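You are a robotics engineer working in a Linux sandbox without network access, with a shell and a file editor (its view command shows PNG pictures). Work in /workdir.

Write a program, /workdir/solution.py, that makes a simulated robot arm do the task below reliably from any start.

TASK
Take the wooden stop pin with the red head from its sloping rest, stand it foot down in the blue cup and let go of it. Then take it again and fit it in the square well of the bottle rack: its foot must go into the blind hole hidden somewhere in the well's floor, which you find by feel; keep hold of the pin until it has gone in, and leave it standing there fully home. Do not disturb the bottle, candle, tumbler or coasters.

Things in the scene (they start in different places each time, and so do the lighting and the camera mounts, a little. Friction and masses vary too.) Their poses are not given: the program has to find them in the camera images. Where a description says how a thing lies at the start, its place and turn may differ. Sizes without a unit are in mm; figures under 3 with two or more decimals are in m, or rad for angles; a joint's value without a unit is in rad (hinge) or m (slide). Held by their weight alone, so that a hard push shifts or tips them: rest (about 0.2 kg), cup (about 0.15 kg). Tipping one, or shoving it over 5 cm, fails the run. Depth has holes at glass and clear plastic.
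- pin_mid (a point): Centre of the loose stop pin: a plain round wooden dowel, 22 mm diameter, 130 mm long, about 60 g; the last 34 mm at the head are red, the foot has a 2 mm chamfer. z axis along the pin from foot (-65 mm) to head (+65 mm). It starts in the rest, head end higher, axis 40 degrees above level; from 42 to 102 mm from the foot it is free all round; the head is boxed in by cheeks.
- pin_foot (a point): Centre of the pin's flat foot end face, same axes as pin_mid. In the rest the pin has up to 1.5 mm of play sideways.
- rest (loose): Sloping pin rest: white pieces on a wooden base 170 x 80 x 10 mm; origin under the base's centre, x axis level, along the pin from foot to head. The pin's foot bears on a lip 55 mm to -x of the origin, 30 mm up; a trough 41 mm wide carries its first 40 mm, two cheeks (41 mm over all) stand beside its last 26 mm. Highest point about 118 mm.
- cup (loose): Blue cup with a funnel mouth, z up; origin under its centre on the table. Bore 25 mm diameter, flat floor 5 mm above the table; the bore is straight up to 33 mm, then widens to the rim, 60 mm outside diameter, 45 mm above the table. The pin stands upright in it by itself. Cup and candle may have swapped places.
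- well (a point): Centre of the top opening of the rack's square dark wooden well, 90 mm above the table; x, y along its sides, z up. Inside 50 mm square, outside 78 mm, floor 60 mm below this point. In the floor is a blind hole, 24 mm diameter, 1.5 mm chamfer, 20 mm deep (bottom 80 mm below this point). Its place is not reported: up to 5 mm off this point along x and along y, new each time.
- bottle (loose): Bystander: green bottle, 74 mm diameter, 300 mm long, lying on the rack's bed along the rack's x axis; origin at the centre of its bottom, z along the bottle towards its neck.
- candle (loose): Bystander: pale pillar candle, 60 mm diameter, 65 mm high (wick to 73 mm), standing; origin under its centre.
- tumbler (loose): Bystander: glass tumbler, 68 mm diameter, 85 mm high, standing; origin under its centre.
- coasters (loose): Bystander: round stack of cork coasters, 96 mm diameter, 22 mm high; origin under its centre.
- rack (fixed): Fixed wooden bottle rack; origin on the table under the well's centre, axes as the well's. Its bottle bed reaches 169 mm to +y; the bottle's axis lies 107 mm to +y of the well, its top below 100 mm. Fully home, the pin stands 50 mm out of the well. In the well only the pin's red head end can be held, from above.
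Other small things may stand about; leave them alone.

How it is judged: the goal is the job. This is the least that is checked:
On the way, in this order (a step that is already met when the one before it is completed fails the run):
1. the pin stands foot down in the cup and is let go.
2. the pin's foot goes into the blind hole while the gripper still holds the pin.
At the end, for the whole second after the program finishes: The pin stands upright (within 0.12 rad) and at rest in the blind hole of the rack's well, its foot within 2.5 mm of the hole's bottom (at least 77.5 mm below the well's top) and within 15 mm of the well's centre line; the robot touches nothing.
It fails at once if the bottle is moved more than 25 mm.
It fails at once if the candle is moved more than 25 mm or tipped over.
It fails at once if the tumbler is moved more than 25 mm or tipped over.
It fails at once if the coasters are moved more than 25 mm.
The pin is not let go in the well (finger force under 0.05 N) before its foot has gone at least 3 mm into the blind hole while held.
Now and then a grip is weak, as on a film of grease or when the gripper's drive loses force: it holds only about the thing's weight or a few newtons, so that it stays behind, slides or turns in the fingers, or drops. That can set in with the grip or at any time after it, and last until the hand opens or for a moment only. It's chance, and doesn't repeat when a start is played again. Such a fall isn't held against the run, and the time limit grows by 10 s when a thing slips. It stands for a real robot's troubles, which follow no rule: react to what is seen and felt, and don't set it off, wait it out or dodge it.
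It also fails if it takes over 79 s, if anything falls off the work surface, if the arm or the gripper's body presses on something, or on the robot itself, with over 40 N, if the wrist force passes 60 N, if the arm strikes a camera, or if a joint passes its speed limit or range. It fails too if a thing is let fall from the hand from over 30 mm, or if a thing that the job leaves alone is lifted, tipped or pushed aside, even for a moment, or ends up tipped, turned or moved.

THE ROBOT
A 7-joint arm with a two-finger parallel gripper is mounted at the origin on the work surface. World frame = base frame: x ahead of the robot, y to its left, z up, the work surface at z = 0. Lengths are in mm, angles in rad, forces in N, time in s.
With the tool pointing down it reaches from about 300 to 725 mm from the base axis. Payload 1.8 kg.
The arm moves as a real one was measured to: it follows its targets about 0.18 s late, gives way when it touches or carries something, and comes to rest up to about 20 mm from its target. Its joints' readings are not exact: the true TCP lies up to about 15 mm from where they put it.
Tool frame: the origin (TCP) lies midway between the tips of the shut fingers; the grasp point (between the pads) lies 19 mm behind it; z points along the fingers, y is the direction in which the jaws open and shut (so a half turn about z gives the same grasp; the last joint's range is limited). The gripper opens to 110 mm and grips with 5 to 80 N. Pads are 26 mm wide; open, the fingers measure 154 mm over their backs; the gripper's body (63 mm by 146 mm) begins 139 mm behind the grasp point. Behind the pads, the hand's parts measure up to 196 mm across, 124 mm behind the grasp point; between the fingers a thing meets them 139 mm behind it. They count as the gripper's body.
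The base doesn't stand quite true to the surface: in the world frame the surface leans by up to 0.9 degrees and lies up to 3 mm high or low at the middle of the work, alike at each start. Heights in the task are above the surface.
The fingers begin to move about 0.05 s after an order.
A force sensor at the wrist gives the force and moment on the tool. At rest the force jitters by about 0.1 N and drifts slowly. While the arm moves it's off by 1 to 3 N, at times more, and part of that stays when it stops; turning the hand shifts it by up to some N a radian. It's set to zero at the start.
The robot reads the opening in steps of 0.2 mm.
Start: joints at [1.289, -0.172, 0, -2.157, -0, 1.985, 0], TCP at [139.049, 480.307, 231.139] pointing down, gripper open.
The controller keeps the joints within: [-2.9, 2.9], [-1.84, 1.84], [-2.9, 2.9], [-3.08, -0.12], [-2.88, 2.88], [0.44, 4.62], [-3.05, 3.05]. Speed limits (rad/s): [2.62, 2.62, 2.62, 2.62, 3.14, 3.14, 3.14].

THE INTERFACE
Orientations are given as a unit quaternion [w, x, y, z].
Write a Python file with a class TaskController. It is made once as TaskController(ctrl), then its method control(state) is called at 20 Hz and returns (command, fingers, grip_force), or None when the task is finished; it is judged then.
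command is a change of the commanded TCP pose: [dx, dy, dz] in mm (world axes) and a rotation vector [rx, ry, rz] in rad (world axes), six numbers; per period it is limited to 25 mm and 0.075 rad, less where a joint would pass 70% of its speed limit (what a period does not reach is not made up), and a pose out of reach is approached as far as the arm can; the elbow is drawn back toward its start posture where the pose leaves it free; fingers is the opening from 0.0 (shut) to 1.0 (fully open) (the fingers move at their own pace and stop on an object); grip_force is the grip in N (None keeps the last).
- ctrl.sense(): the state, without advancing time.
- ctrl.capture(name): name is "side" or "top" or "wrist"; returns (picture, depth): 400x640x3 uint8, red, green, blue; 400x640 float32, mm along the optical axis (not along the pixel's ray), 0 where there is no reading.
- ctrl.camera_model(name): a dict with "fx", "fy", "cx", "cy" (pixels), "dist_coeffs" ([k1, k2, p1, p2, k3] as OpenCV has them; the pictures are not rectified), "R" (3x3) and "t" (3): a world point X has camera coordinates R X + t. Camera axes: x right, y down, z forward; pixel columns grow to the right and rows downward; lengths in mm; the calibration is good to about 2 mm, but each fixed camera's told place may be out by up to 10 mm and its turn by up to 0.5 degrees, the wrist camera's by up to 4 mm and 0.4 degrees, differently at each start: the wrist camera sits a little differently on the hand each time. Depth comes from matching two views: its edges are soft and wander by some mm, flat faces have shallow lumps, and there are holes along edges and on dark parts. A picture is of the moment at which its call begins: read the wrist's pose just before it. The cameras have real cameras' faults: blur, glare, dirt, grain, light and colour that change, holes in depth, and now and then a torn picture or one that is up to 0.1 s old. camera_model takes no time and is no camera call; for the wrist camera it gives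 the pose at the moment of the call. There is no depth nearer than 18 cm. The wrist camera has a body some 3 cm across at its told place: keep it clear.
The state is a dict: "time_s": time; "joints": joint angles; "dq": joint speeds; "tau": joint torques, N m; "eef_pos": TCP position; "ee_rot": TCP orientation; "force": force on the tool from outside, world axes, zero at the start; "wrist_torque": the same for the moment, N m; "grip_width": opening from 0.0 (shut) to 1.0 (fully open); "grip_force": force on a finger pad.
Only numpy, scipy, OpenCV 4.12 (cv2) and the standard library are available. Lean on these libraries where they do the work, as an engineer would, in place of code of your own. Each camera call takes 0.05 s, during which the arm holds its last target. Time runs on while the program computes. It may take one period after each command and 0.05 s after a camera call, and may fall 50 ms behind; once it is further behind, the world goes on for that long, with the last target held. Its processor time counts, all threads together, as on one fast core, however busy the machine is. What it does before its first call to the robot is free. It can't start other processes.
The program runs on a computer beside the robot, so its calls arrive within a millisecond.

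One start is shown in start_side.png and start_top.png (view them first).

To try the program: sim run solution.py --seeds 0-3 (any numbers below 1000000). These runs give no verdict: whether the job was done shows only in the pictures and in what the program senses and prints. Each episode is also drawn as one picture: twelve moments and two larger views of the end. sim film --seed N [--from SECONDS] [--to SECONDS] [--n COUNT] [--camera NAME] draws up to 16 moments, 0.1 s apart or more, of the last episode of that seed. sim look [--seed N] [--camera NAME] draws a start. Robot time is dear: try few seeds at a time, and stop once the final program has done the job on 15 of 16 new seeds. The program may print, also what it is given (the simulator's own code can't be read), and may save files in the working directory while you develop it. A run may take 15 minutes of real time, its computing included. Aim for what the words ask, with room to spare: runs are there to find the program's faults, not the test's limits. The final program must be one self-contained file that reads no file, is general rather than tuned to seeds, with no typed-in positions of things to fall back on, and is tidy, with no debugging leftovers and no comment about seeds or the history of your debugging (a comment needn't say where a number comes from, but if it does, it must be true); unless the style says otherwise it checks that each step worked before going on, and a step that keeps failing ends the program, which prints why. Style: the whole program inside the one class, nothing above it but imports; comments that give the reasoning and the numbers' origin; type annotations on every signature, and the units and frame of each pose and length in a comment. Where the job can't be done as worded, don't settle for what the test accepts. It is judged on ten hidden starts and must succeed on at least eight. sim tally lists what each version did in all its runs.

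View /workdir/start_side.png

View /workdir/start_top.png

```bash
cd /workdir; ls -la; sim --help; sim run --help; sim film --help; sim look --help; nproc; python3 -V
```

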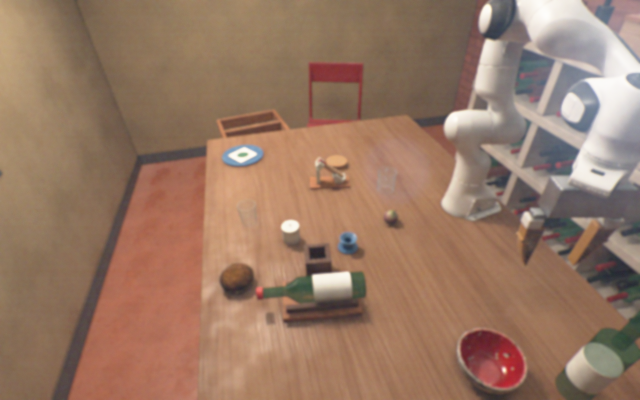

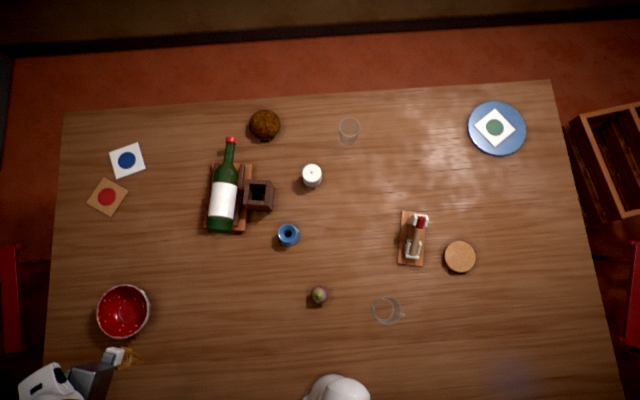

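```text
total 624
drwxr-xr-x  3 agent agent   4096 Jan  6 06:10 .
drwxr-xr-x 23 root  root    4096 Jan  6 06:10 ..
drwxr-xr-x  2 agent agent   4096 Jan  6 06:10 pics
-rw-r--r--  1 agent agent 297094 Jan  1  1970 start_side.png
-rw-r--r--  1 agent agent 327066 Jan  1  1970 start_top.png
usage: sim [-h] {run,look,film,tally} ...

positional arguments:
  {run,look,film,tally}

options:
  -h, --help            show this help message and exit
usage: sim run [-h] [--seeds SEEDS] [--film] program

positional arguments:
  program

options:
  -h, --help     show this help message and exit
  --seeds SEEDS
  --film
usage: sim film [-h] [--seed SEED] [--from START] [--to STOP] [--n N]
                [--camera CAMERA]

options:
  -h, --help       show this help message and exit
  --seed SEED
  --from START
  --to STOP
  --n N
  --camera CAMERA
usage: sim look [-h] [--seed SEED] [--camera CAMERA]

options:
  -h, --help       show this help message and exit
  --seed SEED
  --camera CAMERA
4
Python 3.13.15
```

```bash
cd /workdir; for s in 1 2 3 4 5 6; do sim look --seed $s --camera top; done; sim look --seed 1 --camera wrist; ls pics; python3 -c "import numpy, scipy, cv2; print(numpy.__version__, scipy.__version__, cv2.__version__)"; pip list 2>/dev/null | head -30; sim tally
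```

```text
picture: /workdir/pics/look_1.png
picture: /workdir/pics/look_2.png
picture: /workdir/pics/look_3.png
picture: /workdir/pics/look_4.png
picture: /workdir/pics/look_5.png
picture: /workdir/pics/look_6.png
picture: /workdir/pics/look_7.png
look_1.png
look_2.png
look_3.png
look_4.png
look_5.png
look_6.png
look_7.png
2.3.5 1.16.1 4.12.0
no runs yet
```

```bash
cd /workdir; python3 -c "
import cv2,numpy as np
ims=[cv2.imread(f'pics/look_{i}.png') for i in range(1,7)]
print(ims[0].shape)
cv2.imwrite('m.png',np.vstack([np.hstack(ims[i:i+2]) for i in (0,2,4)]))"
```

View /workdir/m.png

View /workdir/pics/look_7.png

```text
(400, 640, 3)
```

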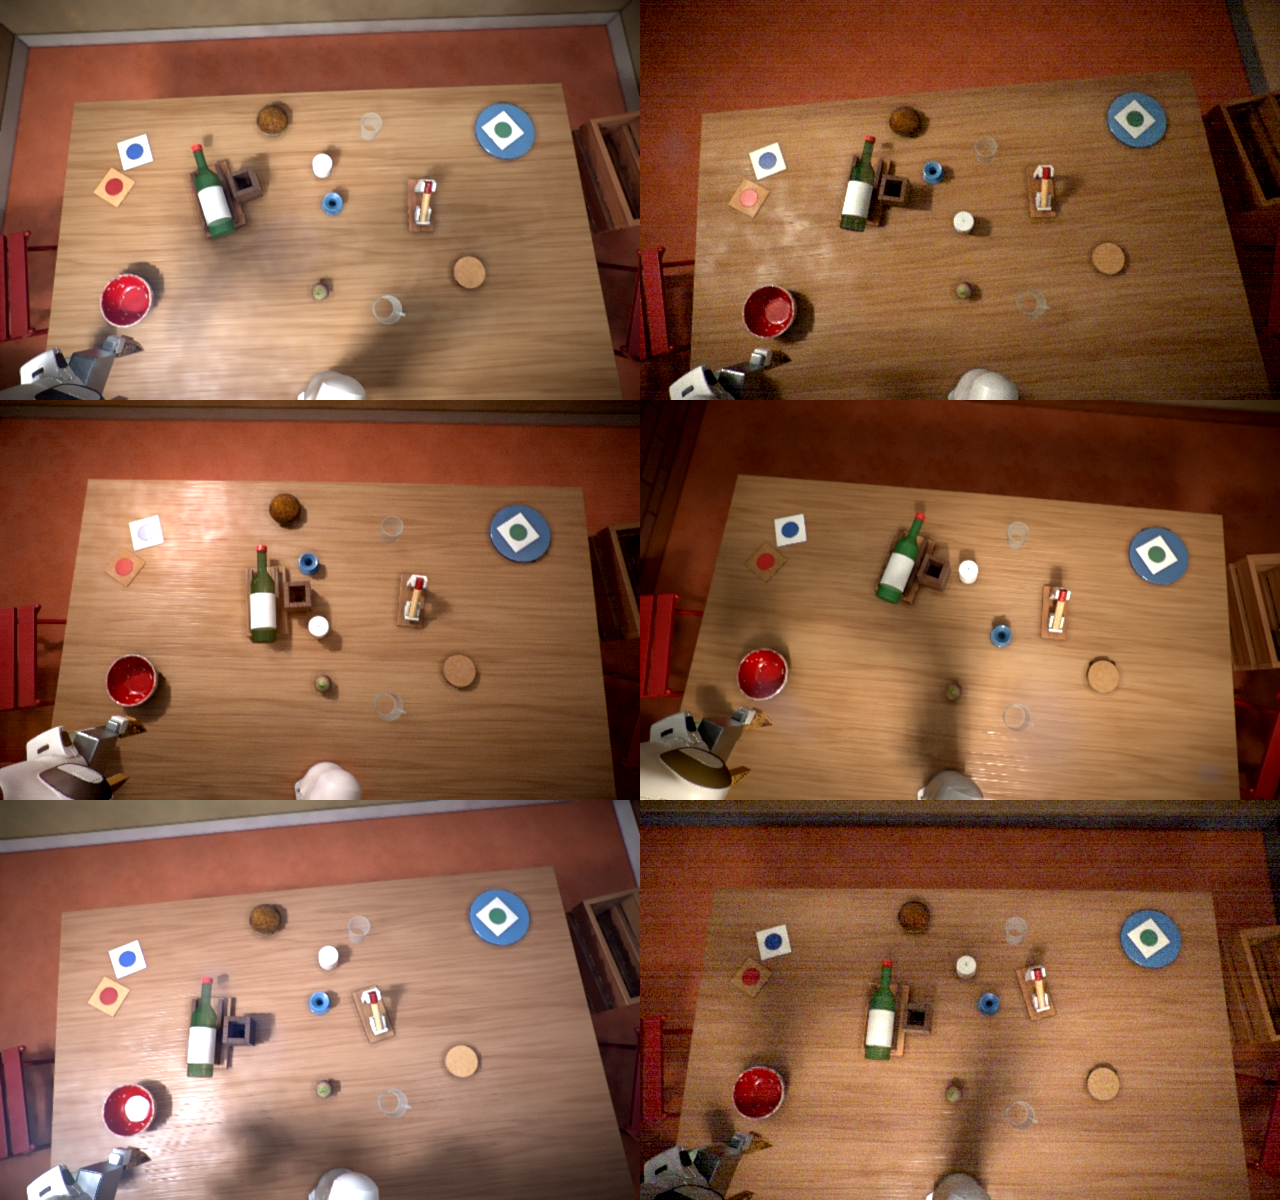

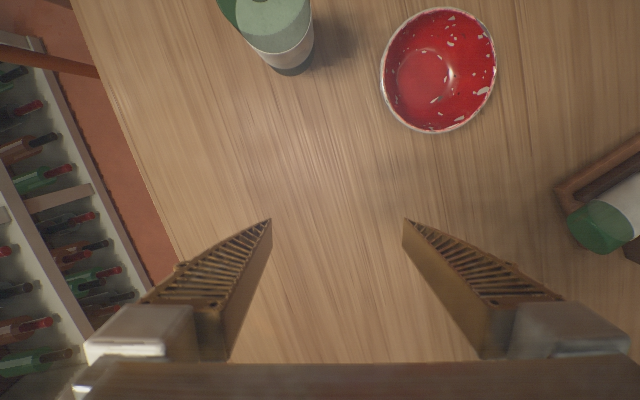

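```bash
mkdir -p /workdir/dev/d && cd /workdir && cat > dev/probe.py <<'E'
import numpy as np, cv2, pickle, time
from scipy.spatial.transform import Rotation as Rot
class TaskController:
    def __init__(s, ctrl):
        s.c=ctrl; s.g=s.run(); s.log=[]; s.shots=[]; s.f=1.0
    def control(s, st):
        s.st=st
        try: cmd=next(s.g)
        except StopIteration:
            pickle.dump((s.log,s.shots),open('/workdir/dev/d/probe_%d.pkl'%(time.time()),'wb')); return None
        s.log.append((dict(st),s.p.copy(),s.R.as_matrix()))
        return cmd,s.f,20
    def shot(s,n):
        st=s.c.sense(); m=s.c.camera_model(n); im,d=s.c.capture(n); s.shots.append((n,dict(st),m,im,d))
    def move(s,p,R,T,hold=1.0):
        p0,R0=s.p.copy(),s.R; rv=(R*R0.inv()).as_rotvec(); n=int(T*20)
        for i in range(1,n+1):
            u=i/n; u=u**3*(10-15*u+6*u*u)
            pn=p0+u*(np.array(p)-p0); Rn=Rot.from_rotvec(rv*u)*R0
            c=np.r_[pn-s.p,(Rn*s.R.inv()).as_rotvec()]; s.p,s.R=pn,Rn
            yield c
        for i in range(int(hold*20)): yield np.zeros(6)
        print(np.round(p,1),np.round(s.st['eef_pos']-s.p,1),np.round((Rot.from_quat(s.st['ee_rot'],scalar_first=True)*s.R.inv()).as_rotvec(),3),np.round(s.st['joints'],2),np.round(s.st['force'],2))
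    def run(s):
        st=s.st; print(st)
        s.p=np.array(st['eef_pos'],float); s.R=Rot.from_quat(st['ee_rot'],scalar_first=True)
        print(s.R.as_matrix())
        for n in('top','side','wrist'): print(n,s.c.camera_model(n)); s.shot(n)
        m=s.c.camera_model('wrist'); Rc=np.array(m['R']); C=-Rc.T@np.array(m['t'])
        print('cam in tool',s.R.inv().apply(C-s.p),s.R.as_matrix().T@Rc.T)
        R0=s.R; yaw=np.arctan2(R0.as_matrix()[1,0],R0.as_matrix()[0,0]); print(yaw)
        D=Rot.from_euler('z',-1.289)*R0
        yield from s.move([500,130,230],D,2.5); s.shot('wrist')
        yield from s.move([480,50,180],D,1); s.shot('wrist')
        yield from s.move([480,-200,200],D,1.5); s.shot('wrist')
        yield from s.move([480,-200,150],D,1); s.shot('wrist'); s.shot('side'); s.shot('top')
        s.f=0.2
        yield from s.move([485,-200,150],D,0.5); s.shot('wrist')
        s.f=0.0
        yield from s.move([485,-195,150],D,0.5); s.shot('wrist')
        s.f=0.6
        yield from s.move([450,50,180],Rot.from_euler('y',-0.87)*D,2); s.shot('wrist'); s.shot('side'); s.shot('top')
E
sim run dev/probe.py --seeds 0; ls dev/d pics
```

```text
seed 0: ran (18.0 s)
  peaks (forces smoothed over 0.04 s; joint_speed as a share of its limit): {'wrist_N': 2.19, 'joint_speed': 0.71}
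  printed:
    {'time_s': 0.0, 'joints': array([ 1.28899184e+00, -1.69320488e-01,  1.52539577e-05, -2.15741581e+00,
           -6.50913553e-08,  1.98526406e+00,  1.49315950e-05]), 'dq': array([-8.88653643e-04,  7.97359838e-05, -5.27433058e-04,  3.07766529e-04,
            5.98028404e-04,  1.26571208e-03,  2.20964222e-04]), 'tau': array([-2.97547836e-01, -2.73825511e+01, -4.91198202e-01,  2.54373958e+01,
            7.46471564e-01,  2.71677761e+00,  1.85794896e-02]), 'eef_pos': array([138.91768469, 479.8648338 , 229.62359976]), 'ee_rot': array([ 0.00085157,  0.79940188,  0.600795  , -0.00113086]), 'force': array([0., 0., 0.]), 'wrist_torque': array([-0.00312758, -0.00202303, -0.00470438]), 'grip_force': 0.0, 'grip_width': 1.0}
    [[ 2.78088182e-01  9.60555229e-01 -7.84775198e-04]
     [ 9.60551377e-01 -2.78089289e-01 -2.72032115e-03]
     [-2.83125628e-03  2.67226481e-06 -9.99995992e-01]]
    top {'fx': 390.7, 'fy': 390.15, 'cx': 324.14, 'cy': 202.49, 'dist_coeffs': array([-0.05513,  0.06234, -0.00062,  0.00087, -0.02063]), 'R': array([[-2.79145302e-02, -9.99610259e-01,  3.29616260e-04],
           [-9.79029339e-01,  2.72732288e-02, -2.01885424e-01],
           [ 2.01797751e-01, -5.95824076e-03, -9.79409091e-01]]), 't': array([   3.41729124,  566.39827177, 1106.81571736])}
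    side {'fx': 334.0, 'fy': 334.0, 'cx': 323.2142857142857, 'cy': 206.92857142857142, 'dist_coeffs': array([-0.0299,  0.    ,  0.    ,  0.    ,  0.    ]), 'R': array([[-0.97595694,  0.21589384,  0.02996502],
           [ 0.1115677 ,  0.61291634, -0.78223156],
           [-0.18724502, -0.76008119, -0.62226673]]), 't': array([ 547.24116739,    1.29659127, 1285.11561906])}
    wrist {'fx': 278.11111111111114, 'fy': 282.05555555555554, 'cx': 319.5, 'cy': 199.5, 'dist_coeffs': array([-0.0428, -0.001 ,  0.    ,  0.    ,  0.    ]), 'R': array([[ 9.60567019e-01, -2.78047743e-01,  6.74549191e-04],
           [-2.69439520e-01, -9.30223839e-01,  2.49170531e-01],
           [-6.86538220e-02, -2.39526745e-01, -9.68459391e-01]]), 't': array([ 17.44769341, 451.41608924, 581.00157814])}
    cam in tool [  81.7529949   -17.76893669 -220.79393639] [[ 4.13524774e-05 -9.69161243e-01 -2.46427442e-01]
     [ 9.99999773e-01 -1.25476344e-04  6.61287054e-04]
     [-6.71814597e-04 -2.46427414e-01  9.69161018e-01]]
    1.2889919581120899
    [500 130 230] [-5.1 -3.9 -2.9] [-0.009 -0.005  0.019] [ 0.52 -0.14 -0.25 -2.13 -0.05  1.99  0.27] [ 0.35 -0.38 -0.08]
    [480  50 180] [ 1.3 -0.5 -3.1] [-0.013  0.014 -0.016] [ 0.3  -0.16 -0.18 -2.28 -0.05  2.1   0.16] [ 0.37 -0.39 -0.04]
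    [ 480 -200  200] [-2.9  0.  -3. ] [-0.017 -0.012 -0.013] [-0.13 -0.11 -0.25 -2.18 -0.05  2.09 -0.35] [ 0.58 -0.51  0.26]
    [ 480 -200  150] [-4.  -0.5 -0.5] [-0.011  0.015 -0.013] [-0.26 -0.04 -0.13 -2.22 -0.03  2.17 -0.36] [ 0.46 -0.67  0.16]
    [ 485 -200  150] [-7.4  1.  -0.2] [-0.011  0.012 -0.012] [-0.3  -0.04 -0.08 -2.22 -0.02  2.17 -0.36] [ 0.45 -0.53 -0.22]
    [ 485 -195  150] [-5.7  0.1 -0.1] [-0.011  0.012 -0.005] [-0.32 -0.04 -0.05 -2.22 -0.02  2.17 -0.36] [ 0.58 -0.56  0.04]
    [450  50 180] [  6.8 -20.8   1.7] [0.02  0.092 0.003] [ 0.12 -0.64  0.36 -3.07  1.29  3.26 -0.83] [ 0.24 -0.14  0.62]
seed 0 drawn, picture: /workdir/pics/film_1_0.png
1 run
dev/d:
probe_1799216120.pkl

pics:
film_1_0.png
look_1.png
look_2.png
look_3.png
look_4.png
look_5.png
look_6.png
look_7.png
```

```bash
cd /workdir; cat > dev/show.py <<'E'
import pickle,sys,cv2,numpy as np
log,shots=pickle.load(open(sys.argv[1],'rb'))[:2]
idx=[int(a) for a in sys.argv[2:]] or range(len(shots))
rows=[]
for i in idx:
    n,st,m,im,d=shots[i][:5]
    dv=cv2.applyColorMap(np.clip((d-150)/400*255,0,255).astype(np.uint8) if n=='wrist' else np.clip((d-700)/800*255,0,255).astype(np.uint8),cv2.COLORMAP_TURBO); dv[d==0]=0
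    rows.append(np.hstack([im[...,::-1],dv]))
cv2.imwrite('m.png',np.vstack(rows))
E
python3 dev/show.py dev/d/probe_*.pkl 3 4 5 6; cp m.png m1.png;  python3 dev/show.py dev/d/probe_*.pkl 0 7 10 11 12
```

View /workdir/m1.png

View /workdir/m.png

View /workdir/pics/film_1_0.png

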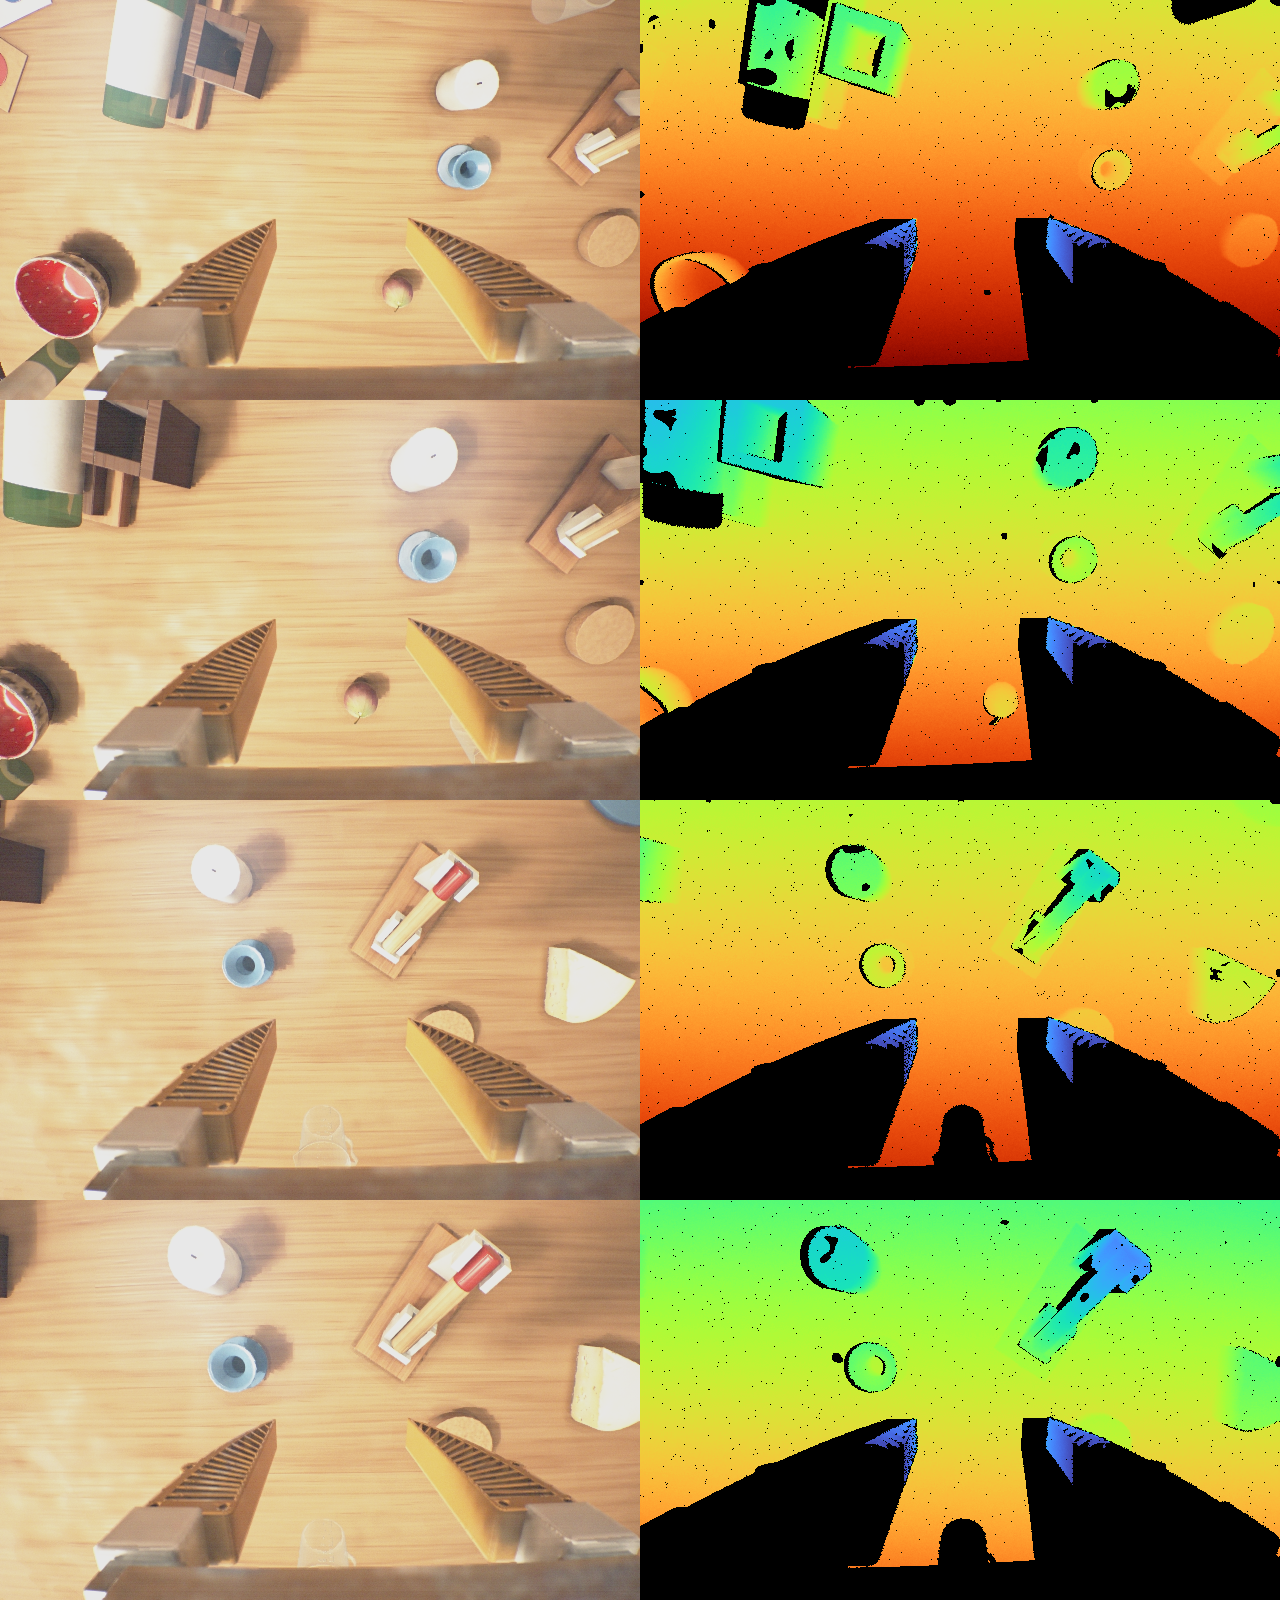

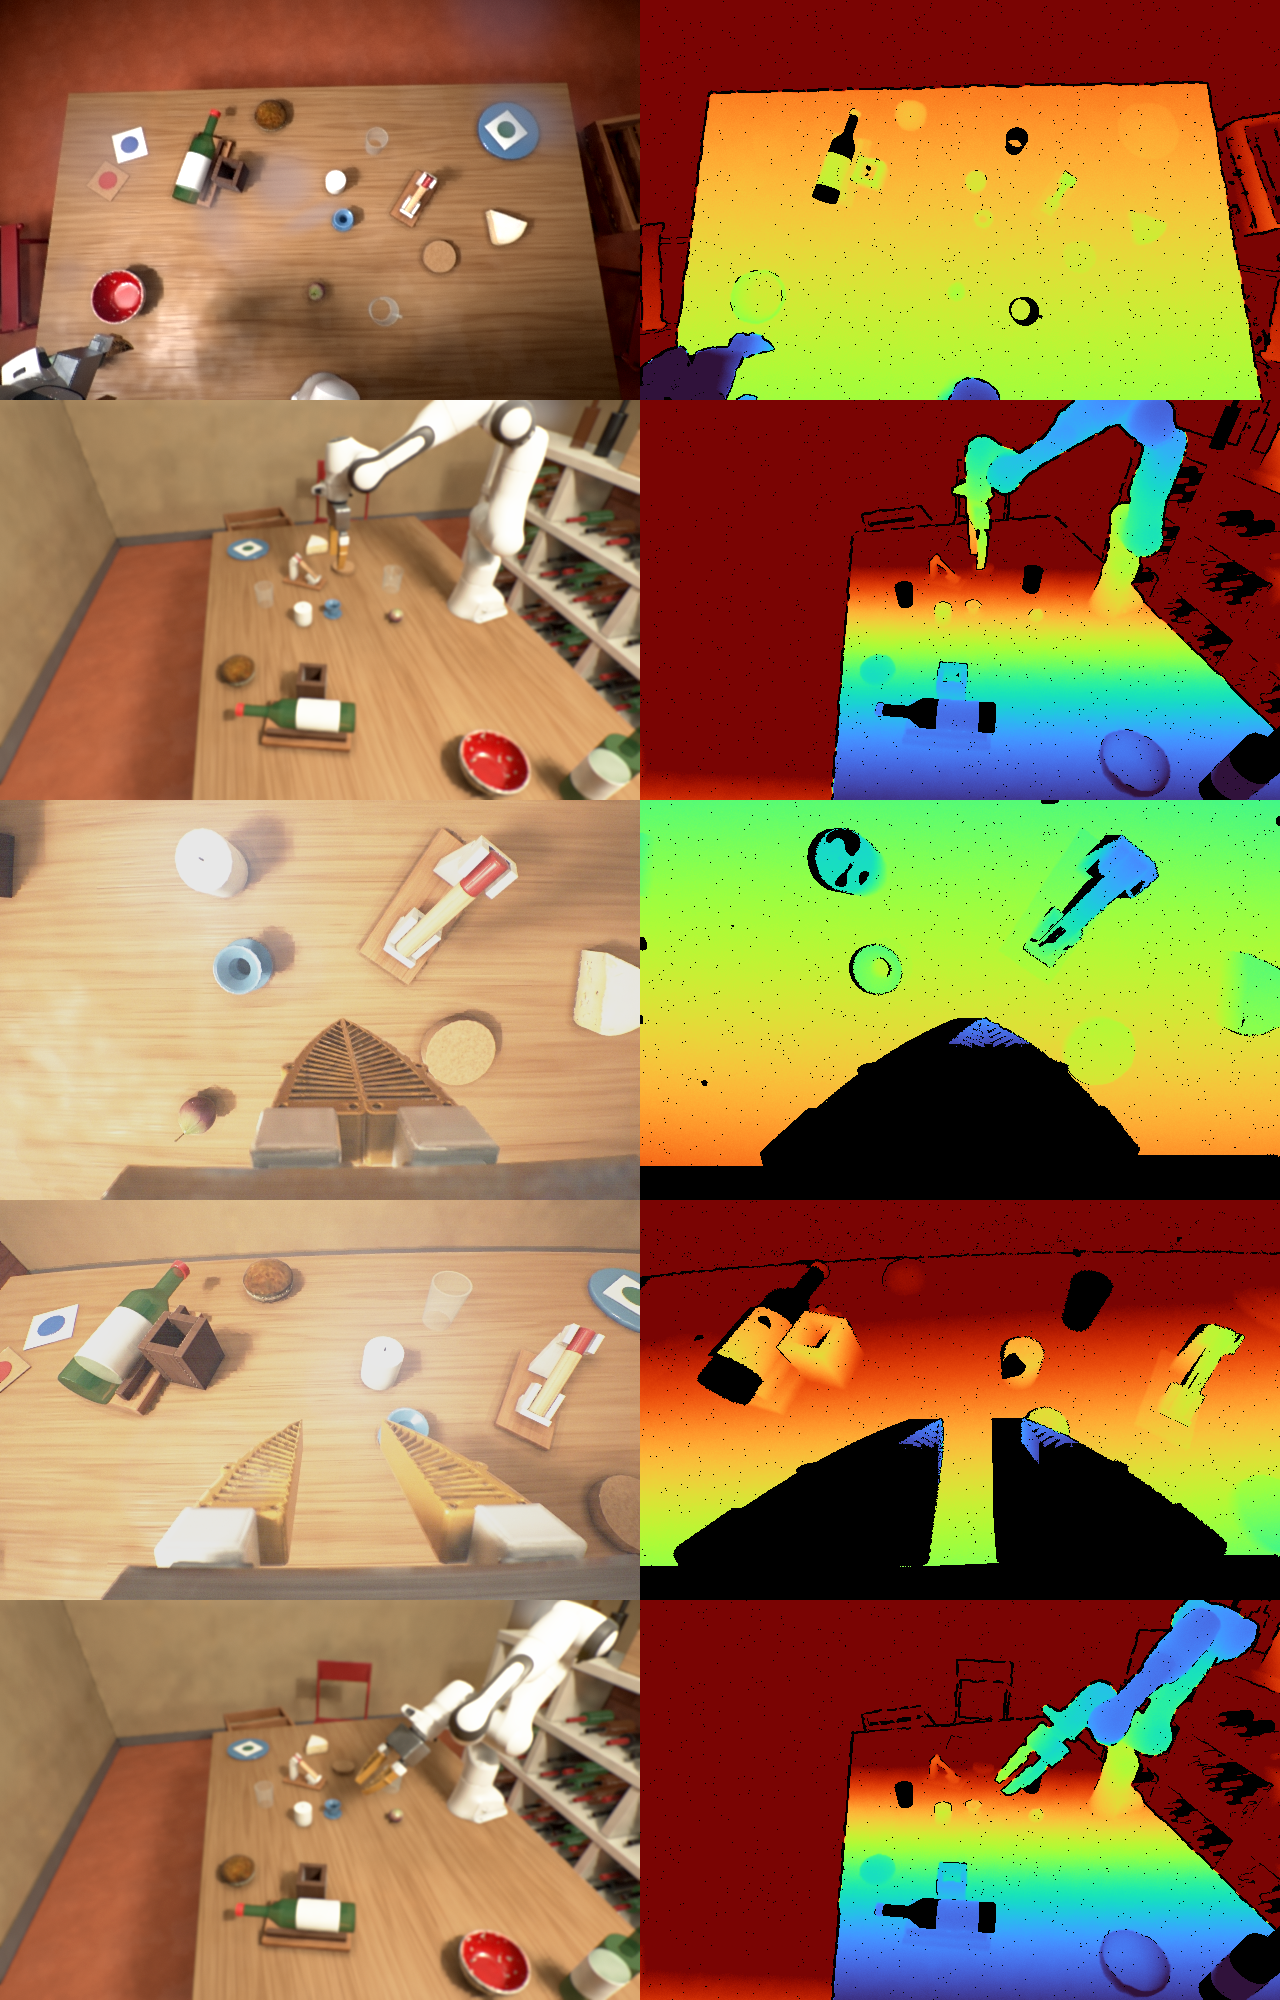

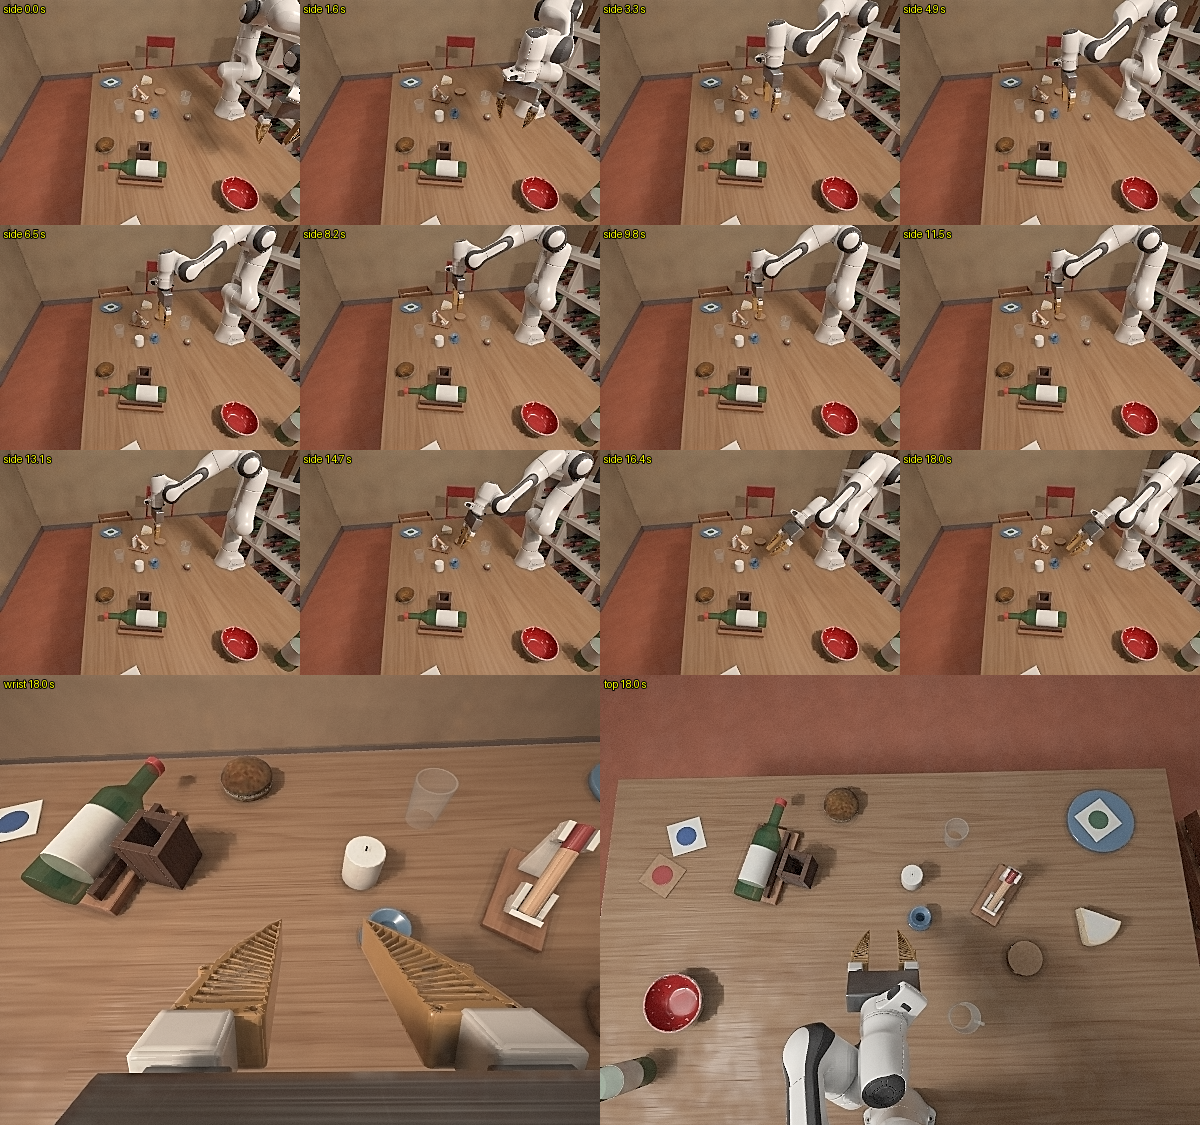

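```bash
cd /workdir; python3 -c "import matplotlib; print(matplotlib.__version__)"; cat > dev/kin.py <<'E'
import numpy as np
from scipy.spatial.transform import Rotation as Rot
DH=[(0,333,0),(0,0,-np.pi/2),(0,316,np.pi/2),(82.5,0,np.pi/2),(-82.5,384,-np.pi/2),(0,0,np.pi/2),(88,0,np.pi/2)]
def fk(q,all=False):
    T=np.eye(4);Ts=[]
    for (a,d,al),t in zip(DH,q):
        ca,sa,c,s=np.cos(al),np.sin(al),np.cos(t),np.sin(t)
        T=T@np.array([[c,-s,0,a],[s*ca,c*ca,-sa,-sa*d],[s*sa,c*sa,ca,ca*d],[0,0,0,1]]);Ts.append(T)
    return Ts if all else T
E
cat > dev/a1.py <<'E'
import pickle,glob,sys;sys.path.insert(0,'dev')
from kin import *
np.set_printoptions(precision=3,suppress=True,linewidth=200)
log,shots=pickle.load(open(glob.glob('dev/d/probe_*')[0],'rb'))
for st,p,R in log[::80]:
    T=fk(st['joints']);E=np.eye(4);E[:3,:3]=Rot.from_quat(st['ee_rot'],scalar_first=True).as_matrix();E[:3,3]=st['eef_pos']
    print((np.linalg.inv(T)@E)[:3].ravel())
for st,p,R in log[40:290:2]:
    print('%.2f'%st['time_s'],np.round(p,1),np.round(st['eef_pos']-p,1),np.round(st['force'],1),np.round(st['wrist_torque'],3),round(st['grip_width']*110,1),round(st['grip_force'],1))
for n,st,m,im,d in shots:
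    if n=='wrist':
        R=Rot.from_quat(st['ee_rot'],scalar_first=True).as_matrix();print(R.T@(-m['R'].T@m['t']-st['eef_pos']),(R.T@m['R'].T)[:,2])
E
python3 dev/a1.py
```

```text
[  1.    0.   -0.   -0.   -0.    1.   -0.   -0.    0.    0.    1.  348.3]
[  1.    0.   -0.   -0.   -0.    1.   -0.   -0.    0.    0.    1.  348.3]
[  1.    0.    0.    0.   -0.    1.   -0.   -0.   -0.    0.    1.  348.3]
[  1.   -0.    0.    0.   -0.    1.   -0.   -0.   -0.    0.    1.  348.3]
2.15 [484.2 145.3 230. ] [-41.1  25.6  -1. ] [ 0.1 -0.3 -0.4] [-0.123 -0.083 -0.   ] 110.0 0.0
2.25 [492.1 137.7 230. ] [-33.   17.3  -1.4] [ 1.3 -1.   0.8] [-0.115 -0.098  0.001] 110.0 0.0
2.35 [496.9 133.  230. ] [-24.9   9.4  -2.2] [ 1.1 -1.  -0.3] [-0.12  -0.11  -0.015] 110.0 0.0
2.45 [499.3 130.7 230. ] [-17.6   3.4  -3. ] [ 0.8 -0.2 -0.3] [-0.076 -0.093 -0.005] 110.0 0.0
2.55 [500. 130. 230.] [-11.5  -1.2  -3.7] [ 0.8 -0.8 -0.2] [-0.035 -0.087 -0.008] 110.0 0.0
2.65 [500. 130. 230.] [-7.4 -4.2 -4.1] [ 1.1 -0.8 -0.1] [-0.041 -0.086  0.002] 110.0 0.0
2.75 [500. 130. 230.] [-5.4 -5.2 -4.1] [ 0.6 -0.5 -0.3] [-0.022 -0.066 -0.006] 110.0 0.0
2.85 [500. 130. 230.] [-4.9 -4.9 -3.9] [ 0.4 -0.7 -0. ] [-0.003 -0.035 -0.007] 110.0 0.0
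2.95 [500. 130. 230.] [-5.  -4.2 -3.6] [ 0.5 -0.3 -0.1] [-0.    -0.017 -0.015] 110.0 0.0
3.05 [500. 130. 230.] [-5.1 -3.7 -3.3] [ 0.6 -0.5  0. ] [ 0.014 -0.041 -0.006] 110.0 0.0
3.15 [500. 130. 230.] [-5.1 -3.6 -3.1] [ 0.6 -0.5 -0.4] [ 0.002 -0.033 -0.003] 110.0 0.0
3.25 [500. 130. 230.] [-5.1 -3.7 -2.9] [ 0.6 -0.6 -0. ] [-0.001 -0.035 -0.008] 110.0 0.0
3.35 [500. 130. 230.] [-5.  -3.8 -2.8] [ 0.5 -0.6  0.1] [ 0.008 -0.023 -0.006] 110.0 0.0
3.45 [500. 130. 230.] [-5.  -3.9 -2.8] [ 0.5 -0.5 -0.1] [ 0.001 -0.022  0.008] 110.0 0.0
3.55 [500. 130. 230.] [-5.  -3.9 -2.8] [ 0.5 -0.5  0. ] [ 0.015 -0.019  0.007] 110.0 0.0
3.65 [500.  129.9 229.9] [-5.  -3.8 -2.8] [ 0.3 -0.4 -0.1] [ 0.001 -0.023 -0.009] 110.0 0.0
3.80 [499.5 127.9 228.7] [-4.5 -1.8 -1.6] [ 0.4 -0.4 -0.1] [-0.001 -0.023 -0.005] 110.0 0.0
3.90 [497.9 121.7 224.8] [-3.   4.3  2.3] [ 0.4 -0.5 -0.3] [ 0.017 -0.027 -0.001] 110.0 0.0
4.00 [495.3 111.2 218.2] [-0.1 13.6  8.6] [-0.1  0.3 -0. ] [ 0.064 -0.006 -0.002] 110.0 0.0
4.10 [491.9  97.5 209.7] [ 3.7 23.5 16.2] [0.8 0.  0.5] [ 0.106 -0.072 -0.001] 110.0 0.0
4.20 [488.1  82.5 200.3] [ 6.9 30.9 21.5] [ 0.9 -0.2  1.4] [ 0.108 -0.034 -0.007] 110.0 0.0
4.30 [484.7  68.8 191.8] [ 9.6 33.4 21.8] [ 0.8 -0.2  1. ] [ 0.076 -0.068 -0.017] 110.0 0.0
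4.40 [482.1  58.3 185.2] [10.7 30.1 17.3] [-0.1  0.1  0.1] [ 0.018 -0.083 -0.024] 110.0 0.0
4.50 [480.5  52.1 181.3] [ 9.6 22.   9.9] [ 0.8 -0.7 -1. ] [-0.04  -0.099 -0.005] 110.0 0.0
4.60 [480.   50.1 180.1] [ 7.  11.8  2.2] [ 1.  -0.8 -0.8] [-0.094 -0.084 -0.007] 110.0 0.0
4.70 [480.  50. 180.] [ 4.1  3.9 -3.2] [ 0.2 -1.8 -0.5] [-0.106 -0.064 -0.011] 110.0 0.0
4.80 [480.  50. 180.] [ 2.2  0.5 -5.2] [ 0.2 -1.1 -0.7] [-0.068 -0.059 -0.001] 110.0 0.0
4.90 [480.  50. 180.] [ 1.4 -0.  -4.9] [ 0.6 -0.7 -0.1] [-0.032 -0.053  0.001] 110.0 0.0
5.00 [480.  50. 180.] [ 1.3  0.6 -4. ] [ 0.5 -0.5  0.1] [-0.006 -0.064 -0.001] 110.0 0.0
5.10 [480.  50. 180.] [ 1.5  1.1 -3.3] [ 0.3 -0.4 -0.2] [-0.001 -0.063 -0.009] 110.0 0.0
5.20 [480.  50. 180.] [ 1.5  1.1 -3.2] [ 0.3 -0.5 -0.2] [-0.014 -0.061  0.001] 110.0 0.0
5.30 [480.  50. 180.] [ 1.4  0.8 -3.2] [ 0.6 -0.4 -0.2] [ 0.013 -0.059  0.001] 110.0 0.0
5.40 [480.  50. 180.] [ 1.4  0.4 -3.2] [ 0.3 -0.2 -0.3] [ 0.003 -0.069 -0.01 ] 110.0 0.0
5.50 [480.  50. 180.] [ 1.3  0.  -3.2] [ 0.3 -0.6 -0.2] [-0.008 -0.055 -0.009] 110.0 0.0
5.60 [480.  50. 180.] [ 1.3 -0.3 -3.1] [ 0.4 -0.6 -0. ] [ 0.006 -0.059 -0.013] 110.0 0.0
5.70 [480.   49.9 180. ] [ 1.3 -0.5 -3.1] [ 0.4 -0.4 -0. ] [ 0.014 -0.078 -0.017] 110.0 0.0
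5.85 [480.   47.9 180.2] [ 1.3  1.3 -3.2] [ 0.6 -0.5 -0. ] [ 0.022 -0.067 -0.002] 110.0 0.0
5.95 [480.   41.1 180.7] [ 1.3  7.7 -3.7] [ 0.8 -0.3  0. ] [ 0.042 -0.066 -0.003] 110.0 0.0
6.05 [480.   28.3 181.7] [ 1.5 19.1 -4.8] [0.4 0.2 0.1] [ 0.095 -0.044 -0.002] 110.0 0.0
6.15 [480.    9.2 183.3] [ 1.9 33.6 -6.2] [0.3 0.7 0.2] [ 0.141 -0.048 -0.005] 110.0 0.0
6.25 [480.  -15.4 185.2] [ 2.6 48.6 -7.8] [-0.2  0.4  0.1] [ 0.158 -0.064 -0.013] 110.0 0.0
6.35 [480.  -44.1 187.5] [ 3.6 61.5 -9. ] [0.1 0.6 0.7] [ 0.154 -0.062 -0.003] 110.0 0.0
6.45 [480. -75. 190.] [  4.4  70.2 -10.1] [ 0.6  1.  -0.3] [ 0.118 -0.079 -0.009] 110.0 0.0
6.55 [ 480.  -105.9  192.5] [  3.7  73.4 -11.3] [-0.5 -1.1 -0.3] [ 0.058 -0.083 -0.006] 110.0 0.0
6.65 [ 480.  -134.6  194.8] [  1.6  71.4 -12.5] [ 1.5 -0.8 -0.4] [-0.035 -0.014 -0.017] 110.0 0.0
6.75 [ 480.  -159.2  196.7] [ -0.4  65.  -11.9] [ 0.6 -1.4 -0.1] [-0.101 -0.006 -0.01 ] 110.0 0.0
6.85 [ 480.  -178.3  198.3] [-1.9 54.7 -9.2] [ 1.6 -1.5  1.2] [-0.142  0.036  0.004] 110.0 0.0
6.95 [ 480.  -191.1  199.3] [-3.1 41.5 -5.9] [-0.1 -1.4  0.9] [-0.181  0.066 -0.021] 110.0 0.0
7.05 [ 480.  -197.9  199.8] [-4.1 27.1 -3.5] [ 0.3 -2.2  1. ] [-0.174  0.069 -0.001] 110.0 0.0
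7.15 [ 480.  -199.9  200. ] [-4.4 14.  -2.3] [ 0.7 -1.   1.1] [-0.183  0.054 -0.005] 110.0 0.0
7.25 [ 480. -200.  200.] [-4.   5.1 -2.3] [ 0.2 -1.  -0.3] [-0.151  0.042 -0.005] 110.0 0.0
7.35 [ 480. -200.  200.] [-3.3  1.1 -3. ] [ 0.9 -0.9  0.4] [-0.103  0.032 -0.005] 110.0 0.0
7.45 [ 480. -200.  200.] [-2.7  0.4 -3.6] [ 0.6 -0.5  0. ] [-0.04   0.029 -0.009] 110.0 0.0
7.55 [ 480. -200.  200.] [-2.3  1.  -3.9] [ 0.8 -0.3  0.1] [-0.007  0.013 -0.005] 110.0 0.0
7.65 [ 480. -200.  200.] [-2.2  1.5 -3.8] [ 0.5 -0.4  0.1] [ 0.012  0.012 -0.007] 110.0 0.0
7.75 [ 480. -200.  200.] [-2.2  1.4 -3.6] [ 0.4 -0.2  0. ] [ 0.003  0.025 -0.007] 110.0 0.0
7.85 [ 480. -200.  200.] [-2.4  1.1 -3.4] [ 0.6 -0.4  0. ] [0.003 0.018 0.01 ] 110.0 0.0
7.95 [ 480. -200.  200.] [-2.6  0.7 -3.3] [ 0.6 -0.3  0.1] [-0.005  0.011 -0.005] 110.0 0.0
8.05 [ 480. -200.  200.] [-2.7  0.3 -3.2] [ 0.6 -0.2 -0.2] [ 0.001  0.019 -0.001] 110.0 0.0
8.15 [ 480. -200.  200.] [-2.8  0.1 -3.1] [ 0.5 -0.3  0.1] [ 0.005  0.025 -0.019] 110.0 0.0
8.25 [ 480.  -200.   199.9] [-2.9  0.  -2.9] [ 0.6 -0.5  0.3] [-0.007  0.017 -0.002] 110.0 0.0
8.40 [ 480.  -200.   198.7] [-2.9  0.  -1.7] [ 0.5 -0.5  0.1] [-0.003  0.01  -0.005] 110.0 0.0
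8.50 [ 480.  -200.   194.8] [-2.9  0.   2.1] [ 0.7 -0.3  0.1] [ 0.001  0.017 -0.   ] 110.0 0.0
8.60 [ 480.  -200.   188.2] [-3.1  0.1  8.2] [ 0.6 -0.6  0.3] [-0.005  0.018 -0.003] 110.0 0.0
8.70 [ 480.  -200.   179.7] [-3.5  0.2 15.1] [ 0.5 -0.7  0.6] [-0.001  0.018 -0.006] 110.0 0.0
8.80 [ 480.  -200.   170.3] [-4.5  0.4 20.8] [ 0.8 -0.3  0.3] [ 0.004  0.006 -0.004] 110.0 0.0
8.90 [ 480.  -200.   161.8] [-4.8  0.3 23.6] [ 0.4 -0.9  0.3] [-0.021 -0.009 -0.006] 110.0 0.0
9.00 [ 480.  -200.   155.2] [-4.  -0.1 21.8] [ 0.5 -1.   0.8] [-0.004 -0.049 -0.002] 110.0 0.0
9.10 [ 480.  -200.   151.3] [-3.6 -0.3 15.9] [ 0.1 -0.6 -0.1] [-0.004 -0.05  -0.012] 110.0 0.0
9.20 [ 480.  -200.   150.1] [-3.7 -0.4  8.4] [ 0.7 -1.  -0.8] [-0.012 -0.05  -0.008] 110.0 0.0
9.30 [ 480. -200.  150.] [-4.1 -0.4  2.3] [ 0.5 -0.7 -0.8] [-0.01  -0.04  -0.009] 110.0 0.0
9.40 [ 480. -200.  150.] [-4.3 -0.4 -0.4] [ 0.4 -0.5 -0.3] [-0.01  -0.048 -0.005] 110.0 0.0
9.50 [ 480. -200.  150.] [-4.2 -0.5 -0.6] [ 0.3 -0.5  0. ] [-0.019 -0.049 -0.011] 110.0 0.0
9.60 [ 480. -200.  150.] [-4.1 -0.6 -0.6] [ 0.5 -0.5  0. ] [-0.01  -0.032 -0.006] 110.0 0.0
9.70 [ 480. -200.  150.] [-4.1 -0.6 -0.6] [ 0.5 -0.6  0.2] [ 0.007 -0.049 -0.002] 110.0 0.0
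9.80 [ 480. -200.  150.] [-4.1 -0.6 -0.5] [ 0.5 -0.4 -0.1] [-0.026 -0.064 -0.008] 110.0 0.0
9.90 [ 480. -200.  150.] [-4.1 -0.6 -0.5] [ 0.4 -0.4 -0.1] [-0.013 -0.05  -0.009] 110.0 0.0
10.00 [ 480. -200.  150.] [-4.  -0.6 -0.5] [ 0.5 -0.6  0.1] [-0.018 -0.032 -0.004] 110.0 0.0
10.10 [ 480. -200.  150.] [-4.  -0.5 -0.5] [ 0.4 -0.7  0.2] [-0.024 -0.049 -0.011] 110.0 0.0
10.20 [ 480. -200.  150.] [-4.  -0.6 -0.5] [ 0.4 -0.7  0.1] [-0.015 -0.042 -0.008] 110.0 0.0
10.30 [ 480. -200.  150.] [-4.1 -0.5 -0.5] [ 0.5 -0.7  0.2] [-0.021 -0.044 -0.003] 110.0 0.0
10.55 [ 480.8 -200.   150. ] [-4.8 -0.5 -0.5] [ 0.6 -0.5  0. ] [-0.011 -0.042  0.002] 101.0 0.0
10.65 [ 482.5 -200.   150. ] [-6.5 -0.5 -0.5] [ 0.6 -0.6  0.2] [-0.03  -0.051 -0.007] 64.7 0.0
10.75 [ 484.2 -200.   150. ] [-8.  -0.3 -0.4] [ 0.2 -0.6  0.2] [-0.017 -0.029 -0.01 ] 29.9 0.0
10.85 [ 485. -200.  150.] [-8.3  0.1 -0.4] [ 0.3 -0.7 -0. ] [-0.011 -0.035 -0.002] 22.9 0.0
10.95 [ 485. -200.  150.] [-7.8  0.6 -0.3] [ 0.6 -0.6 -0. ] [-0.004 -0.037 -0.   ] 22.1 0.0
11.05 [ 485. -200.  150.] [-7.4  1.  -0.2] [ 0.7 -0.4  0. ] [ 0.002 -0.036 -0.008] 21.9 0.0
11.15 [ 485. -200.  150.] [-7.3  1.2 -0.2] [ 0.4 -0.4 -0.2] [ 0.004 -0.042 -0.003] 21.9 0.0
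11.25 [ 485. -200.  150.] [-7.3  1.2 -0.2] [ 0.4 -0.6 -0.1] [-0.02  -0.033 -0.007] 21.9 0.0
11.35 [ 485. -200.  150.] [-7.3  1.1 -0.2] [ 0.3 -0.5 -0.1] [-0.007 -0.019 -0.004] 21.9 0.0
11.45 [ 485. -200.  150.] [-7.4  1.  -0.2] [ 0.3 -0.5 -0.1] [-0.013 -0.017  0.003] 21.9 0.0
11.55 [ 485. -200.  150.] [-7.4  1.  -0.2] [ 0.5 -0.3  0.1] [-0.029 -0.026  0.003] 21.9 0.0
11.65 [ 485. -200.  150.] [-7.4  1.  -0.2] [ 0.4 -0.4  0.1] [-0.014 -0.034  0.002] 21.9 0.0
11.75 [ 485. -200.  150.] [-7.4  1.  -0.2] [ 0.5 -0.6  0. ] [-0.017 -0.033 -0.009] 21.9 0.0
11.85 [ 485. -200.  150.] [-7.4  1.  -0.2] [ 0.3 -0.5  0. ] [-0.017 -0.041 -0.006] 21.9 0.0
11.95 [ 485. -200.  150.] [-7.4  1.  -0.2] [ 0.4 -0.5 -0.2] [-0.014 -0.024  0.004] 21.9 0.0
12.10 [ 485.  -199.2  150. ] [-7.4  0.2 -0.1] [ 0.4 -0.6 -0.2] [-0.02  -0.026  0.014] 12.9 0.0
12.20 [ 485.  -197.5  150. ] [-7.3 -1.4 -0.2] [ 0.5 -0.6  0.1] [-0.019 -0.026 -0.005] 1.5 0.0
12.30 [ 485.  -195.8  150. ] [-7.2 -2.7 -0.1] [ 0.2 -0.4 -0.1] [-0.03  -0.022 -0.009] 0.5 0.0
12.40 [ 485. -195.  150.] [-6.8 -2.5 -0.2] [ 0.  -0.4 -0.1] [-0.016 -0.029 -0.   ] 0.5 0.0
12.50 [ 485. -195.  150.] [-6.2 -1.1 -0.1] [ 0.6 -0.2  0.1] [-0.003 -0.044 -0.001] 0.5 0.0
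12.60 [ 485. -195.  150.] [-5.7  0.1 -0.1] [ 0.9 -0.1  0.2] [ 0.006 -0.049 -0.001] 0.5 0.0
12.70 [ 485. -195.  150.] [-5.5  0.5 -0.1] [ 0.6 -0.4  0. ] [ 0.009 -0.037 -0.011] 0.5 0.0
12.80 [ 485. -195.  150.] [-5.5  0.5 -0.1] [ 0.5 -0.3  0.1] [-0.01  -0.035  0.001] 0.5 0.0
12.90 [ 485. -195.  150.] [-5.6  0.2 -0.1] [ 0.6 -0.3  0.2] [-0.008 -0.027 -0.006] 0.5 0.0
13.00 [ 485. -195.  150.] [-5.7  0.1 -0.1] [ 0.6 -0.6  0. ] [-0.017 -0.035 -0.01 ] 0.5 0.0
13.10 [ 485. -195.  150.] [-5.7  0.  -0.1] [ 0.6 -0.5 -0.1] [-0.015 -0.02  -0.006] 0.5 0.0
13.20 [ 485. -195.  150.] [-5.7  0.  -0.1] [ 0.6 -0.4  0.2] [-0.009 -0.051  0.001] 0.5 0.0
13.30 [ 485. -195.  150.] [-5.7  0.1 -0.1] [ 0.6 -0.7 -0.2] [-0.011 -0.045 -0.019] 0.5 0.0
13.40 [ 485. -195.  150.] [-5.7  0.1 -0.1] [ 0.5 -0.5  0.1] [-0.013 -0.035 -0.001] 0.5 0.0
13.50 [ 485. -195.  150.] [-5.7  0.1 -0.1] [ 0.6 -0.6  0. ] [-0.019 -0.034 -0.012] 0.5 0.0
13.65 [ 484.9 -194.1  150.1] [-5.6 -0.8 -0.2] [ 0.5 -0.3  0.1] [-0.015 -0.044 -0.013] 9.5 0.0
13.75 [ 484.4 -191.1  150.5] [-5.1 -3.8 -0.6] [ 0.3 -0.5  0.1] [-0.028 -0.031  0.001] 45.8 0.0
13.85 [ 483.6 -185.1  151.2] [-3.5 -9.4 -1.2] [ 0.2 -0.6  0.2] [-0.023  0.001 -0.014] 63.5 0.0
13.95 [ 482.2 -175.7  152.4] [  0.4 -17.5  -2.7] [-0.1 -0.9  0.6] [-0.074  0.    -0.011] 65.7 0.0
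14.05 [ 480.4 -162.8  153.9] [  5.7 -26.9  -6. ] [ 0.7 -0.6  0.1] [-0.093 -0.045 -0.006] 66.0 0.0
14.15 [ 478.1 -146.6  155.9] [ 10.7 -36.4  -9.5] [ 1.  -0.2 -0.1] [-0.095  0.015 -0.002] 66.0 0.0
14.25 [ 475.4 -127.6  158.3] [ 14.9 -45.  -11.8] [ 1.5 -1.5 -0.4] [-0.123  0.117 -0.002] 66.0 0.0
14.35 [ 472.3 -106.4  160.8] [ 18.5 -51.6 -12.3] [ 1.3 -1.2  0. ] [-0.113  0.25  -0.022] 66.0 0.0
14.45 [469.1 -84.  163.6] [ 21.4 -55.1 -11.5] [ 0.9 -0.7 -0.2] [-0.096  0.389 -0.022] 66.0 0.0
14.55 [465.9 -61.  166.4] [ 23.4 -55.4 -10.2] [ 1.6 -0.7  0.4] [-0.076  0.548 -0.027] 66.0 0.0
14.65 [462.7 -38.6 169.2] [ 23.9 -53.2  -9.1] [ 0.2 -1.1  1.2] [-0.016  0.72  -0.012] 66.0 0.0
14.75 [459.6 -17.4 171.7] [ 22.9 -49.3  -8.4] [ 0.3 -0.7  1. ] [ 0.009  0.909 -0.006] 66.0 0.0
14.85 [456.9   1.6 174.1] [ 20.4 -44.1  -8.2] [-0.5 -0.1 -0.2] [0.017 1.102 0.009] 66.0 0.0
14.95 [454.6  17.8 176.1] [ 15.9 -37.2  -9. ] [-1.2  0.5 -0.1] [0.159 1.298 0.091] 66.0 0.0
[  81.752  -17.785 -220.806] [-0.246  0.001  0.969]
[  81.749  -17.769 -220.78 ] [-0.246  0.001  0.969]
[  81.754  -17.774 -220.806] [-0.246  0.001  0.969]
[  81.753  -17.769 -220.793] [-0.246  0.001  0.969]
[  81.751  -17.77  -220.792] [-0.246  0.001  0.969]
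[  81.75   -17.763 -220.794] [-0.246  0.001  0.969]
[  81.749  -17.774 -220.787] [-0.246  0.001  0.969]
[  81.753  -17.772 -220.795] [-0.246  0.001  0.969]
Traceback (most recent call last):
  File "<string>", line 1, in <module>
    import matplotlib; print(matplotlib.__version__)
    ^^^^^^^^^^^^^^^^^
ModuleNotFoundError: No module named 'matplotlib'
```

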